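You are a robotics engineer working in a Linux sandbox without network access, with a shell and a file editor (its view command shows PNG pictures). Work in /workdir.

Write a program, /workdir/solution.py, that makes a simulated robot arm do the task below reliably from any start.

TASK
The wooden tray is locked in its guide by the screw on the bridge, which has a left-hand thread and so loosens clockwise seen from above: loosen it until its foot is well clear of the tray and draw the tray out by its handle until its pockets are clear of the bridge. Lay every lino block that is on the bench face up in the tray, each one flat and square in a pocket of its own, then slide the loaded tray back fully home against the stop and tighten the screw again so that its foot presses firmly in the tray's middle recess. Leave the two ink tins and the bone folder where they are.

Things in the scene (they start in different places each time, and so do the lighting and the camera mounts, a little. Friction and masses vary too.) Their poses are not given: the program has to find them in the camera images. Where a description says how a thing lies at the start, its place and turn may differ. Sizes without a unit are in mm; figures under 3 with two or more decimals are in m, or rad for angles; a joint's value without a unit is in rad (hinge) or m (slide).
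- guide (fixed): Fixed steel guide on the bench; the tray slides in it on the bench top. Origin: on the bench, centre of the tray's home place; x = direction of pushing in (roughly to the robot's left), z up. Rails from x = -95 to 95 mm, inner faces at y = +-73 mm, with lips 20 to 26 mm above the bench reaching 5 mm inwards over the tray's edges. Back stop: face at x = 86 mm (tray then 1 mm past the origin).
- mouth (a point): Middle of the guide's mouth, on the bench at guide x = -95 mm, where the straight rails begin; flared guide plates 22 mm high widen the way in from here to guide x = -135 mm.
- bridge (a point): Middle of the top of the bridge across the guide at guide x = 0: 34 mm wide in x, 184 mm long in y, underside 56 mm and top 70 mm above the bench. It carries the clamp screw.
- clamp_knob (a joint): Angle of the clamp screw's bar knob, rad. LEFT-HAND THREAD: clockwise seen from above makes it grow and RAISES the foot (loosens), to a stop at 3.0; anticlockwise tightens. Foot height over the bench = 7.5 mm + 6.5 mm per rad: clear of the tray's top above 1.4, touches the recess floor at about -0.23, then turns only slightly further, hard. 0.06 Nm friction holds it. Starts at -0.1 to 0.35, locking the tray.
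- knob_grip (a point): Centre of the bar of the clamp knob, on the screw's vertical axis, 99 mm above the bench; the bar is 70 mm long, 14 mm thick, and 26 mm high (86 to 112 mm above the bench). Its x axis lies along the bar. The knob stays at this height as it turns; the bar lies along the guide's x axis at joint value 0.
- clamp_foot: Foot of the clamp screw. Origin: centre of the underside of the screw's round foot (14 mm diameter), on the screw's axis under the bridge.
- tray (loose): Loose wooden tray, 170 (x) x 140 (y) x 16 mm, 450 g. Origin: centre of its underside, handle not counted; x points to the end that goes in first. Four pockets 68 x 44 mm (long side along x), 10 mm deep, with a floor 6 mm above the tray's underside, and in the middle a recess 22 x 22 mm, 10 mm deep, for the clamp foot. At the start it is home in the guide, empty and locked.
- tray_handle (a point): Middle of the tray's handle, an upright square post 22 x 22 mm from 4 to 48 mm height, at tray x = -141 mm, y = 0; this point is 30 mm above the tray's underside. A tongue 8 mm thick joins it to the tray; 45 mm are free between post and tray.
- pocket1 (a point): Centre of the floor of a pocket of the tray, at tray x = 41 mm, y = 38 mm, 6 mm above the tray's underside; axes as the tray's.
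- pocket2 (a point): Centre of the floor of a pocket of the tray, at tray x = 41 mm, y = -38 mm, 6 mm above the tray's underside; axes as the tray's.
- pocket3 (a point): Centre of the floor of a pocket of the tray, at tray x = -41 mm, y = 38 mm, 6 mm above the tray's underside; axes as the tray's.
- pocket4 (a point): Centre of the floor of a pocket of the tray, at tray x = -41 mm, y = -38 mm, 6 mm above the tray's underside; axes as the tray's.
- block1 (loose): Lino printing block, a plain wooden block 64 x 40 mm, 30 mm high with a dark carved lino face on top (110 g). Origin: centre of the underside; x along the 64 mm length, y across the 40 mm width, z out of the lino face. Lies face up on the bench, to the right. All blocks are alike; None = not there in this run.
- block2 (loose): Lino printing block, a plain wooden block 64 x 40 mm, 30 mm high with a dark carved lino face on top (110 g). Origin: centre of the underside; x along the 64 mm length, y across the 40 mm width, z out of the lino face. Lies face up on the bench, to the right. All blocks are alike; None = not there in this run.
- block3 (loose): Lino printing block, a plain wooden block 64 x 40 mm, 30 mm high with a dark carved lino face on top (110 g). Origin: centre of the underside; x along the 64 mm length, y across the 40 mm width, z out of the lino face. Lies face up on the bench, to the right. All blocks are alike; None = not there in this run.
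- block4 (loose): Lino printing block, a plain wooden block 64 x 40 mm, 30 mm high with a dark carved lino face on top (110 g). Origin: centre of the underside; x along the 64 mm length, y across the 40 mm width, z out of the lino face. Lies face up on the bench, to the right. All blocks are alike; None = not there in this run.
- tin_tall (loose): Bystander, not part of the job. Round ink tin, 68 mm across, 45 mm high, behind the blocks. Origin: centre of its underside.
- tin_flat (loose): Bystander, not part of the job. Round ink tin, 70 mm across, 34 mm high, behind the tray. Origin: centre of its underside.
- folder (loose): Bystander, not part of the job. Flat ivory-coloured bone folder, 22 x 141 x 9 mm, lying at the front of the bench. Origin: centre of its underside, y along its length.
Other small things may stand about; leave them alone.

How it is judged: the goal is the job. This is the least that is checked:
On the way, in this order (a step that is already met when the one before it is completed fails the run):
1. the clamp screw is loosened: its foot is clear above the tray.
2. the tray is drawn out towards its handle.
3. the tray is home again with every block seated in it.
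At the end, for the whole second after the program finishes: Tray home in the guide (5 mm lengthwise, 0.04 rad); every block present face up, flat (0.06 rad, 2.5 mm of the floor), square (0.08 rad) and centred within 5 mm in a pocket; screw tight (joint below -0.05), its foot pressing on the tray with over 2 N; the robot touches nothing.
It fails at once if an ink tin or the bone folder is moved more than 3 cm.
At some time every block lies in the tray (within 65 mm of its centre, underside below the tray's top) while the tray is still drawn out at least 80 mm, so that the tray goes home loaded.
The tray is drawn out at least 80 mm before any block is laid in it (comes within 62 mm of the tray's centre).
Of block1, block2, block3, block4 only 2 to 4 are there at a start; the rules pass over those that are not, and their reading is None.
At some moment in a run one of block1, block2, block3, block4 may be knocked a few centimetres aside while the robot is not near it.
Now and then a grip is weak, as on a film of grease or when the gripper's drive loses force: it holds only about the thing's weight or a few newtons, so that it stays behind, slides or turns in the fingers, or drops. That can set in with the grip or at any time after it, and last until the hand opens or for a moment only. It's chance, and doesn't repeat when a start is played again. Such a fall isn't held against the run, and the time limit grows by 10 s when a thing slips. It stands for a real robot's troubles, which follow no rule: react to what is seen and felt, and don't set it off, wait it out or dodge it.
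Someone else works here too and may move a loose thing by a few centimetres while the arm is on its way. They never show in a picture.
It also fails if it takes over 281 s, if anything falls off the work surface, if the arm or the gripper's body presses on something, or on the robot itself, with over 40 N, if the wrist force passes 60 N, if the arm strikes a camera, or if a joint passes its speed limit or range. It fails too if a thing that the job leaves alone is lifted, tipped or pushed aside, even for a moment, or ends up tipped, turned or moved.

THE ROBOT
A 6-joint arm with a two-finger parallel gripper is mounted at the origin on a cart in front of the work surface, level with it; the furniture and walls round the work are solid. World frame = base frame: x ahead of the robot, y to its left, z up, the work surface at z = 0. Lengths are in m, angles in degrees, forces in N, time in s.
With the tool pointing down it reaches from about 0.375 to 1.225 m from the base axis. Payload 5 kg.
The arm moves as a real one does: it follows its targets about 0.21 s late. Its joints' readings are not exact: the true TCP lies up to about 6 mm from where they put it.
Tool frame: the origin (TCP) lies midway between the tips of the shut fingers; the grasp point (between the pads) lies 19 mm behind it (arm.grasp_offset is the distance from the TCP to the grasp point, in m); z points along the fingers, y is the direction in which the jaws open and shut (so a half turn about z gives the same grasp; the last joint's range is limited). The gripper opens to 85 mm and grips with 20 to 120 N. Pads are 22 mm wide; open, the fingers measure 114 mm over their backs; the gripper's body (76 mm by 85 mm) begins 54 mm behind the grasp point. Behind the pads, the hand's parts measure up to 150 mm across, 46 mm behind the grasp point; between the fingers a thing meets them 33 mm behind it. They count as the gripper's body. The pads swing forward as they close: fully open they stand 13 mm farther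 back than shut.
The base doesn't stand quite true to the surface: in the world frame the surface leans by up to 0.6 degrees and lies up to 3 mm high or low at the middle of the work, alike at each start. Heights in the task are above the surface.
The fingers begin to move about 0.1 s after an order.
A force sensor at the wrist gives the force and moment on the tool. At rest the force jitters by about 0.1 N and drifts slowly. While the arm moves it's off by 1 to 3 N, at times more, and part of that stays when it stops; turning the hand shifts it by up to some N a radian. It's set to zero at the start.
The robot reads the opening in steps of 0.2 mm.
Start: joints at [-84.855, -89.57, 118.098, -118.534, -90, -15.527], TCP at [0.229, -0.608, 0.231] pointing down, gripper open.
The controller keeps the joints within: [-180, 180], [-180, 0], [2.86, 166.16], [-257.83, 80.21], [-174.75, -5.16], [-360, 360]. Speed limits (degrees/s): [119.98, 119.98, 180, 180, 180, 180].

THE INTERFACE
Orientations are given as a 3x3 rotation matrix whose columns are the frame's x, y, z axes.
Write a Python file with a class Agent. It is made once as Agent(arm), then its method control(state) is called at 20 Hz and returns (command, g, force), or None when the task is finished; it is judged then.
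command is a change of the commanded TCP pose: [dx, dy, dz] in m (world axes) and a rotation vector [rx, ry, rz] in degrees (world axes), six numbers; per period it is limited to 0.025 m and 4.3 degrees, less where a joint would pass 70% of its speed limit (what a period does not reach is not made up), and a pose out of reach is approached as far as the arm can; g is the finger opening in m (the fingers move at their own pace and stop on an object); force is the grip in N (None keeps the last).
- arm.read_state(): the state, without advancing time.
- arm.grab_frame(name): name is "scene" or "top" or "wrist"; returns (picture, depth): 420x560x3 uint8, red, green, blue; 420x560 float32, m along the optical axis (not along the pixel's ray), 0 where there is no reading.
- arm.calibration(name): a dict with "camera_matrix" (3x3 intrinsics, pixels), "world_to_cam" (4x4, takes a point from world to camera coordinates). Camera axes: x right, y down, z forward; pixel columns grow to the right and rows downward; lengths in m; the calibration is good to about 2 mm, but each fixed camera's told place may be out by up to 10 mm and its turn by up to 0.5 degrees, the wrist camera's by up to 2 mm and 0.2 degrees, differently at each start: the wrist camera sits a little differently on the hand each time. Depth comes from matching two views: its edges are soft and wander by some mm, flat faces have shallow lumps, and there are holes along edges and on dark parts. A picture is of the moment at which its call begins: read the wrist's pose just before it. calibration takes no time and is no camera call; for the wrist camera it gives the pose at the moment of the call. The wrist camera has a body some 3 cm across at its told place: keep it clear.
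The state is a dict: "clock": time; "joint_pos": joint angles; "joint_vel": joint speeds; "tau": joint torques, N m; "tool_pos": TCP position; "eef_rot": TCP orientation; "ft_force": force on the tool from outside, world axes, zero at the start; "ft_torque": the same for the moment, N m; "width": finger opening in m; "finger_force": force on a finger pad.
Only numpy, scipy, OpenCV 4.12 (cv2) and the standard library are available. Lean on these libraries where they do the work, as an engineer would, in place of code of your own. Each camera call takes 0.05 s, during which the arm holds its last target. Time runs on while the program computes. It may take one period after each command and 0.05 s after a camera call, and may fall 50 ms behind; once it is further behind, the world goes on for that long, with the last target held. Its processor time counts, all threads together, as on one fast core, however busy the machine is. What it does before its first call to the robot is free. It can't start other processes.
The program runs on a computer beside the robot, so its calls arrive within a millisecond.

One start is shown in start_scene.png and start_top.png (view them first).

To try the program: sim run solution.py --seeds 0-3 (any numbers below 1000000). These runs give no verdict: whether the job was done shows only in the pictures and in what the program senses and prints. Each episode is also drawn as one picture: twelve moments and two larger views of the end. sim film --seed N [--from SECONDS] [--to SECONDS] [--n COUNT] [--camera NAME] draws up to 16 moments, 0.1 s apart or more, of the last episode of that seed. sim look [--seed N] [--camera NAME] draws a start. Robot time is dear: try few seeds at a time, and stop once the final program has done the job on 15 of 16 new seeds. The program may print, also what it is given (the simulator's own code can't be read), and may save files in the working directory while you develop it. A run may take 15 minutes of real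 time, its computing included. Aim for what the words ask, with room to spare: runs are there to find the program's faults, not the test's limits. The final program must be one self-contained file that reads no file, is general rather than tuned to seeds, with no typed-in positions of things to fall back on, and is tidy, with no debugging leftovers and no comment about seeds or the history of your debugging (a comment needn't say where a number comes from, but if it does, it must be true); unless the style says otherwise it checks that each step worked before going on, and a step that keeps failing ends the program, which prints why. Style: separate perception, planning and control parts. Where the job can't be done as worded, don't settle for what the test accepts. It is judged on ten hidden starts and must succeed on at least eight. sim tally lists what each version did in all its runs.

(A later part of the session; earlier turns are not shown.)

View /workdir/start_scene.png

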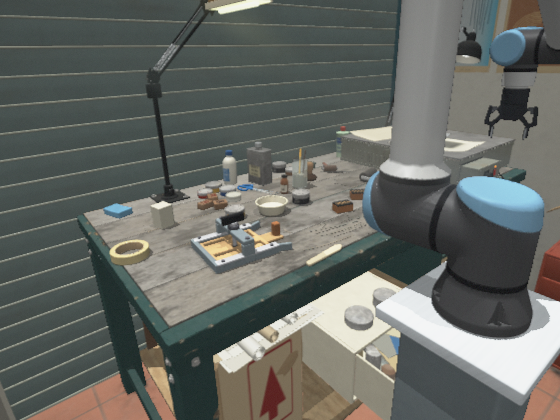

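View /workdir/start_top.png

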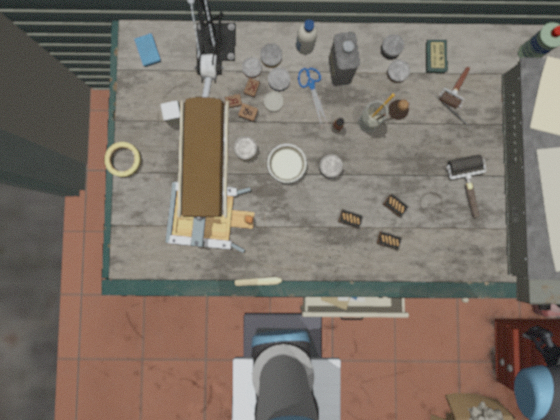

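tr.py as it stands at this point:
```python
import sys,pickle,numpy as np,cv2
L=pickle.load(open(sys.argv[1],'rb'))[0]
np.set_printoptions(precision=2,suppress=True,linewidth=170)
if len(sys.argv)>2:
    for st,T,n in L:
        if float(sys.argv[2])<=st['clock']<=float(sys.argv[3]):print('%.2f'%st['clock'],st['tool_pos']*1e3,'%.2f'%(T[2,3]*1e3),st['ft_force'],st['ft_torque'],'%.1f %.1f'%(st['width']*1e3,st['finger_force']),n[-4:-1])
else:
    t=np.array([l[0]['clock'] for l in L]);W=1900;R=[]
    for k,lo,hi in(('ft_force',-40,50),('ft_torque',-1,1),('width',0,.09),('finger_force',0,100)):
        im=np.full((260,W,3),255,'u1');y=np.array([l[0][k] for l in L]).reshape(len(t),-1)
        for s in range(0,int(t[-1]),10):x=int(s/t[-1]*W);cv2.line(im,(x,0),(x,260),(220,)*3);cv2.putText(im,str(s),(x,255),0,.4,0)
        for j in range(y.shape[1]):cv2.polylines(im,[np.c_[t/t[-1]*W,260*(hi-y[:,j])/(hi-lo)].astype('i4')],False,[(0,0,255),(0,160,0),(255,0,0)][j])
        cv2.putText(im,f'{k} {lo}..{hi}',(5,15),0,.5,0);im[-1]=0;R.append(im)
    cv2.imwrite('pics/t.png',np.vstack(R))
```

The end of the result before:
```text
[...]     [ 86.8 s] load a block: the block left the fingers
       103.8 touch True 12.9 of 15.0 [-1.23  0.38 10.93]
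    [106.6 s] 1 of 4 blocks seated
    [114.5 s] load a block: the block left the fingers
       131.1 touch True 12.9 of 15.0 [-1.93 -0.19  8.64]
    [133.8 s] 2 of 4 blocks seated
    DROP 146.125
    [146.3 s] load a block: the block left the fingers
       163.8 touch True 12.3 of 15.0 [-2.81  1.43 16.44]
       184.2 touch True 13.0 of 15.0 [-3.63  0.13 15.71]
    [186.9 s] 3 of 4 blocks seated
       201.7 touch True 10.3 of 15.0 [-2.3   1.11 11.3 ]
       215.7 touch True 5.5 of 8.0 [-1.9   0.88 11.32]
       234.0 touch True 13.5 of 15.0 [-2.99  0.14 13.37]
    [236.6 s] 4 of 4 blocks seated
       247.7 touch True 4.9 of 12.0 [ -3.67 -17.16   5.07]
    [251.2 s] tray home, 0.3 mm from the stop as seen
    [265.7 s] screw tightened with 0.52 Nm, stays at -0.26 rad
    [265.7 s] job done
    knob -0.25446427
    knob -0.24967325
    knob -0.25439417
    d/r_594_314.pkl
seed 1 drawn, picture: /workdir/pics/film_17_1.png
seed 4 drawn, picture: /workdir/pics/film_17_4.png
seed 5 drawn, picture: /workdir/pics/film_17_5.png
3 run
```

```bash
cd /workdir; sim film --seed 5 --from 44 --to 118 --n 16 --camera wrist; python3 tr.py d/r_594_314.pkl; cat > pk.py <<'E'
import sys,pickle,numpy as np,glob
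for f in sys.argv[1:]:
    L=pickle.load(open(f,'rb'))[0];print(f);last=-9;ld=-9;since=None
    for st,T,n in L:
        F=np.linalg.norm(st['ft_force']);t=st['clock']
        if F>27 and t>last+1:print('  F %.1f'%t,st['ft_force'].round(),n[3:]);last=t
        if st['finger_force']>45:since=t
        if 'release' in n:since=None
        if since and st['finger_force']<35 and t>ld+3:print('  weak %.1f'%t,n[2:]);ld=t
E
python3 pk.py d/r_*.pkl; python3 tr.py d/r_594_314.pkl 86.2 86.9;  python3 tr.py d/r_594_314.pkl 113.9 114.6
```

View /workdir/pics/film_17_5.png

```text
picture: /workdir/pics/part_0_5.png
d/r_534_395.pkl
  F 13.5 [-10.  -3.  27.] ['loosen', 'grip_knob', 'grip', 'set_fingers', 'step']
  weak 44.9 ['attempt', 'load_next', 'lay_in_tray', 'carry', 'travel', 'move', 'follow', 'halt', 'step']
  weak 96.0 ['attempt', 'load_next', 'lay_in_tray', 'move', 'follow', 'halt', 'step']
  F 176.7 [-14. -13.  30.] ['tighten', 'grip_knob', 'grip', 'set_fingers', 'step']
d/r_587_307.pkl
  weak 44.2 ['attempt', 'load_next', 'lay_in_tray', 'carry', 'travel', 'move', 'follow', 'halt', 'step']
  weak 95.3 ['attempt', 'load_next', 'lay_in_tray', 'move', 'follow', 'halt', 'step']
d/r_594_314.pkl
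  F 13.2 [-24.  -4.  35.] ['loosen', 'grip_knob', 'grip', 'set_fingers', 'step']
  weak 44.8 ['attempt', 'load_next', 'lay_in_tray', 'carry', 'travel', 'move', 'follow', 'halt', 'step']
  weak 97.7 ['attempt', 'load_next', 'lay_in_tray', 'carry', 'travel', 'move', 'settle', 'step']
  weak 100.8 ['attempt', 'load_next', 'lay_in_tray', 'insert', 'move', 'settle', 'step']
  weak 146.3 ['attempt', 'load_next', 'lay_in_tray', 'move', 'follow', 'halt', 'step']
  F 257.1 [-17. -12.  31.] ['tighten', 'grip_knob', 'grip', 'set_fingers', 'step']
86.21 [ 543.25 -283.29    9.24] 9.96 [ 0.58 -0.41  0.66] [-0.04 -0.09 -0.03] 39.8 6.8 ['pick', 'move', 'follow']
86.26 [ 543.26 -283.29    9.24] 12.11 [ 0.69 -0.52  0.5 ] [-0.07 -0.08 -0.03] 39.8 6.8 ['pick', 'move', 'follow']
86.31 [ 543.24 -283.27    9.27] 15.43 [ 0.58 -0.08 -0.59] [-0.02 -0.07 -0.01] 39.8 6.7 ['pick', 'move', 'follow']
86.36 [ 543.14 -283.19    9.49] 19.72 [ 0.44  0.13 -0.76] [-0.01 -0.05 -0.  ] 39.8 6.6 ['pick', 'move', 'follow']
86.41 [ 543.12 -283.16   10.28] 24.75 [ 0.8  -0.   -0.57] [-0.01 -0.06 -0.02] 39.8 6.5 ['pick', 'move', 'follow']
86.46 [ 543.09 -283.13   11.84] 30.31 [ 0.68  0.43 -1.03] [ 0.   -0.05 -0.01] 39.8 6.1 ['pick', 'move', 'follow']
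86.51 [ 543.08 -283.14   14.25] 36.20 [ 0.13 -0.66 -1.36] [-0.01  0.01 -0.02] 39.8 5.7 ['pick', 'move', 'follow']
86.56 [ 543.08 -283.15   17.51] 42.19 [-0.19 -0.89 -0.9 ] [-0.02  0.04 -0.01] 39.8 5.0 ['pick', 'move', 'follow']
86.61 [ 543.1  -283.17   21.54] 48.07 [-0.48  0.74 -1.56] [-0.01  0.05  0.  ] 39.8 4.2 ['pick', 'move', 'follow']
86.66 [ 543.14 -283.21   26.2 ] 53.64 [-0.27  0.38 -1.57] [-0.04  0.02 -0.  ] 39.8 6.1 ['pick', 'move', 'follow']
86.71 [ 543.2  -283.24   31.34] 42.49 [-0.01  0.07 -0.14] [-0.02  0.01 -0.01] 35.6 0.0 ['move', 'follow', 'halt']
86.76 [ 543.25 -283.3    36.76] 31.34 [ 0.47  0.01 -0.1 ] [-0.    0.03  0.01] 27.7 0.0 ['move', 'follow', 'halt']
86.81 [ 543.44 -283.44   41.41] 31.34 [-0.09 -0.22  1.66] [ 0.01 -0.01 -0.01] 19.6 0.0 ['release', 'set_fingers', 'wait']
86.86 [ 543.74 -283.69   42.68] 31.34 [ 0.21 -0.2   2.13] [-0.02 -0.01 -0.  ] 11.5 0.0 ['release', 'set_fingers', 'wait']
113.92 [ 637.51 -288.57    9.78] 15.96 [ 0.39 -0.12 -0.2 ] [-0.02 -0.06  0.  ] 40.0 5.2 ['pick', 'move', 'follow']
113.97 [ 637.43 -288.51   10.01] 20.24 [ 0.13 -0.16 -0.79] [-0.   -0.07 -0.  ] 40.0 5.2 ['pick', 'move', 'follow']
114.03 [ 637.39 -288.49   10.79] 25.27 [ 0.48 -0.05 -0.92] [-0.01 -0.06 -0.01] 40.0 5.0 ['pick', 'move', 'follow']
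114.08 [ 637.36 -288.47   12.35] 30.84 [ 0.17 -0.57 -1.43] [-0.   -0.06 -0.01] 40.0 4.8 ['pick', 'move', 'follow']
114.12 [ 637.35 -288.46   14.75] 36.72 [ 0.39  0.26 -0.71] [-0.02  0.   -0.  ] 40.0 4.4 ['pick', 'move', 'follow']
114.17 [ 637.34 -288.46   18.01] 42.71 [-0.39 -0.24 -0.49] [-0.04  0.06 -0.01] 40.0 3.9 ['pick', 'move', 'follow']
114.22 [ 637.36 -288.48   22.04] 48.60 [-1.23 -0.23 -0.14] [-0.04  0.06 -0.03] 40.0 3.3 ['pick', 'move', 'follow']
114.28 [ 637.4  -288.51   26.7 ] 54.16 [-0.43  1.77 -0.38] [-0.    0.04  0.  ] 39.8 4.7 ['pick', 'move', 'follow']
114.33 [ 637.45 -288.54   31.84] 59.19 [ 0.41  0.22 -0.17] [-0.02 -0.02 -0.01] 36.0 0.0 ['pick', 'move', 'follow']
114.38 [ 637.52 -288.59   37.28] 48.24 [-0.54  0.07 -0.52] [-0.01  0.01 -0.02] 28.1 0.0 ['move', 'follow', 'halt']
114.42 [ 637.56 -288.62   42.79] 37.28 [-1.13 -0.44 -0.53] [-0.03  0.    0.01] 20.2 0.0 ['move', 'follow', 'halt']
114.47 [ 637.75 -288.74   47.4 ] 37.28 [ 1.2  -0.79  2.24] [-0.01 -0.02  0.  ] 12.1 0.0 ['release', 'set_fingers', 'wait']
114.53 [ 638.07 -288.97   48.67] 37.28 [ 0.28 -0.28  2.8 ] [-0.01 -0.02 -0.02] 4.0 0.0 ['release', 'set_fingers', 'wait']
114.58 [ 638.01 -288.93   46.54] 37.28 [-0.51  0.25 -0.03] [-0.01 -0.   -0.  ] 0.2 0.0 ['release', 'set_fingers', 'wait']
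```

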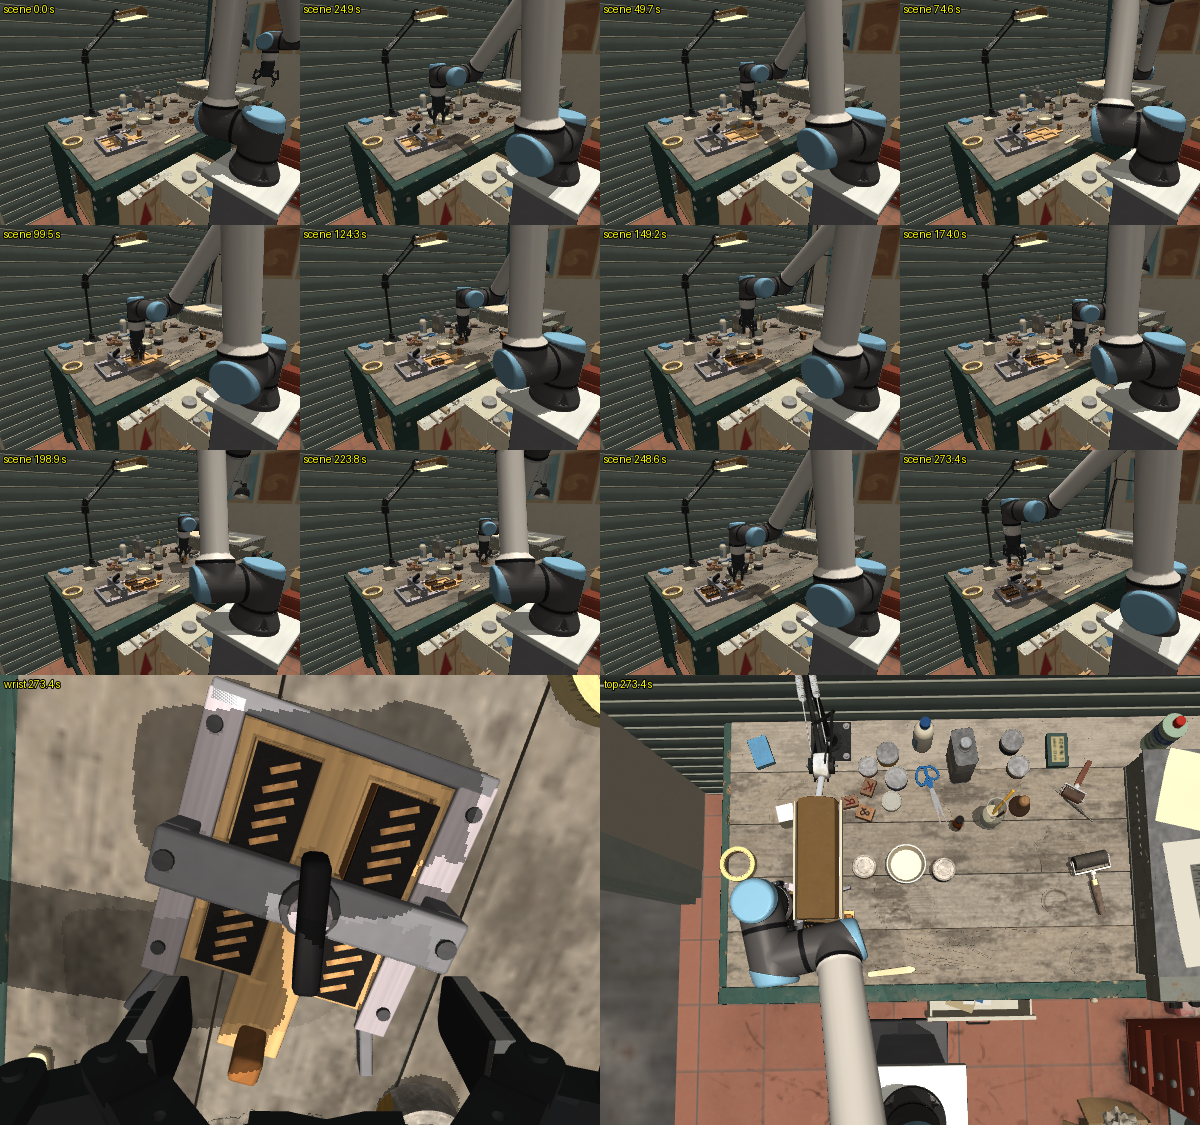

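```bash
cd /workdir; python3 tr.py d/r_594_314.pkl 12.95 14.2; python3 - <<'E'
import pickle,subprocess
f='d/r_594_314.pkl';n=pickle.load(open(f,'rb'))[1]
I=[str(i) for i in range(n) if 146<pickle.load(open(f+'.%d'%i,'rb'))[0]['clock']<170]
print(I);subprocess.run(['python3','vw.py',f]+I[:5])
E
```

View /workdir/pics/m.png

```text
12.95 [593.27 313.47  94.99] 94.95 [-0.06 -0.6   0.23] [-0.05  0.02  0.02] 43.9 0.0 ['grip', 'set_fingers', 'wait']
13.00 [593.26 313.47  94.96] 94.95 [ 0.04 -0.67  0.22] [-0.04 -0.    0.01] 43.9 0.0 ['grip', 'set_fingers', 'wait']
13.05 [593.28 313.47  94.96] 94.95 [ 0.08 -0.56  0.16] [-0.06  0.01  0.04] 38.2 0.0 ['grip', 'set_fingers', 'wait']
13.10 [593.27 313.47  94.96] 94.95 [ 0.02 -0.48  0.15] [-0.05 -0.02  0.02] 30.8 0.0 ['grip_knob', 'grip', 'set_fingers']
13.15 [593.27 313.47  94.95] 94.95 [-6.18 -0.41  2.45] [-0.06  1.95  0.05] 23.2 3.7 ['grip_knob', 'grip', 'set_fingers']
13.20 [593.77 313.63  95.65] 94.95 [-7.22 -0.65 19.38] [-0.22  2.31  0.03] 16.6 9.2 ['grip_knob', 'grip', 'set_fingers']
13.25 [593.23 313.71  95.7 ] 94.95 [-23.72  -4.02  35.5 ] [-0.9   6.94  0.16] 13.7 24.7 ['grip_knob', 'grip', 'set_fingers']
13.30 [593.18 313.72  95.75] 94.95 [-20.03  -3.74  29.36] [-0.85  5.86  0.13] 13.7 23.2 ['grip_knob', 'grip', 'set_fingers']
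13.35 [593.17 313.72  95.76] 94.95 [-19.63  -3.64  29.26] [-0.84  5.72  0.13] 13.7 23.2 ['grip_knob', 'grip', 'set_fingers']
13.40 [593.18 313.72  95.76] 94.95 [-19.57  -3.66  29.16] [-0.84  5.71  0.13] 13.7 23.2 ['grip_knob', 'grip', 'set_fingers']
13.45 [593.17 313.72  95.76] 95.09 [-19.56  -3.72  29.19] [-0.85  5.7   0.12] 13.7 23.2 ['loosen', 'grip_knob', 'grip']
13.50 [593.17 313.72  95.76] 95.22 [-19.58  -3.77  29.2 ] [-0.84  5.71  0.14] 13.7 23.2 ['loosen', 'grip_knob', 'grip']
13.55 [593.17 313.72  95.77] 95.36 [-19.49  -3.64  28.89] [-0.83  5.67  0.13] 13.7 27.1 ['loosen', 'grip_knob', 'grip']
13.60 [593.15 313.72  95.8 ] 95.48 [-18.24  -3.18  27.17] [-0.71  5.32  0.12] 13.5 31.2 ['loosen', 'grip_knob', 'grip']
13.65 [593.12 313.71  95.84] 95.59 [-16.21  -2.68  24.36] [-0.53  4.74  0.14] 13.5 34.9 ['loosen', 'grip_knob', 'grip']
13.70 [593.09 313.7   95.89] 95.69 [-13.85  -1.82  21.01] [-0.32  4.08  0.12] 13.3 39.2 ['loosen', 'grip_knob', 'grip']
13.75 [593.05 313.7   95.93] 95.77 [-11.26  -1.13  17.73] [-0.09  3.34  0.13] 13.3 43.0 ['loosen', 'grip_knob', 'grip']
13.80 [593.02 313.69  95.98] 95.83 [-8.93 -0.18 14.39] [0.14 2.64 0.12] 13.1 46.9 ['loosen', 'grip_knob', 'grip']
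13.85 [592.98 313.68  96.02] 95.87 [-6.69  0.64 11.37] [0.35 1.98 0.13] 13.1 51.0 ['loosen', 'turn_knob', 'follow']
13.90 [592.95 313.67  96.05] 95.90 [-4.35  1.41  8.38] [0.55 1.33 0.11] 13.1 50.4 ['loosen', 'turn_knob', 'follow']
13.95 [592.92 313.67  96.07] 95.92 [-2.51  1.85  6.02] [0.73 0.81 0.1 ] 13.1 49.8 ['loosen', 'turn_knob', 'follow']
14.00 [592.9  313.66  96.09] 95.93 [-1.03  2.38  4.24] [0.84 0.36 0.09] 13.1 49.4 ['loosen', 'turn_knob', 'follow']
14.05 [592.89 313.65  96.1 ] 95.94 [0.08 2.5  2.44] [0.91 0.07 0.09] 13.1 49.4 ['loosen', 'turn_knob', 'follow']
14.10 [592.88 313.64  96.11] 95.94 [0.41 3.03 1.57] [ 0.95 -0.19  0.08] 13.1 49.2 ['loosen', 'turn_knob', 'follow']
14.15 [592.87 313.63  96.12] 95.94 [0.92 2.65 1.15] [ 0.9  -0.35  0.09] 13.1 49.2 ['loosen', 'turn_knob', 'follow']
14.20 [592.87 313.63  96.13] 95.94 [1.72 3.03 0.34] [ 0.9  -0.46  0.09] 13.1 49.1 ['loosen', 'turn_knob', 'follow']
45 148.325
   [-39.26  37.32  41.07] yaw -0.36 tilt 17.70 ((0.064, 0.04, 0.03), np.True_)
   [40.32 36.22 36.66] yaw 0.72 tilt 0.58 ((0.064, 0.04, 0.03), np.True_)
   [ 39.4  -39.22  36.6 ] yaw -0.76 tilt 0.32 ((0.064, 0.04, 0.03), np.True_)
46 148.5917
   [-39.46  37.07  41.06] yaw -0.78 tilt 17.58 ((0.064, 0.04, 0.03), np.True_)
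   [40.31 36.22 36.64] yaw -0.41 tilt 0.38 ((0.064, 0.04, 0.03), np.True_)
   [ 38.96 -39.4   36.63] yaw -0.20 tilt 0.62 ((0.064, 0.04, 0.03), np.True_)
47 150.0833
   [-39.6   36.51  41.35] yaw 0.68 tilt 17.92 ((0.064, 0.04, 0.03), np.True_)
   [39.73 36.18 36.63] yaw -0.21 tilt 0.20 ((0.064, 0.04, 0.03), np.True_)
48 150.3083
   [-39.59  36.49  41.38] yaw 0.74 tilt 17.81 ((0.064, 0.04, 0.03), np.True_)
   [39.63 36.17 36.63] yaw -0.03 tilt 0.22 ((0.064, 0.04, 0.03), np.True_)
49 168.8583
   [-243.65   58.83   30.54] yaw 87.39 tilt 0.48 ((0.064, 0.04, 0.03), np.True_)
['45', '46', '47', '48', '49', '50']
```

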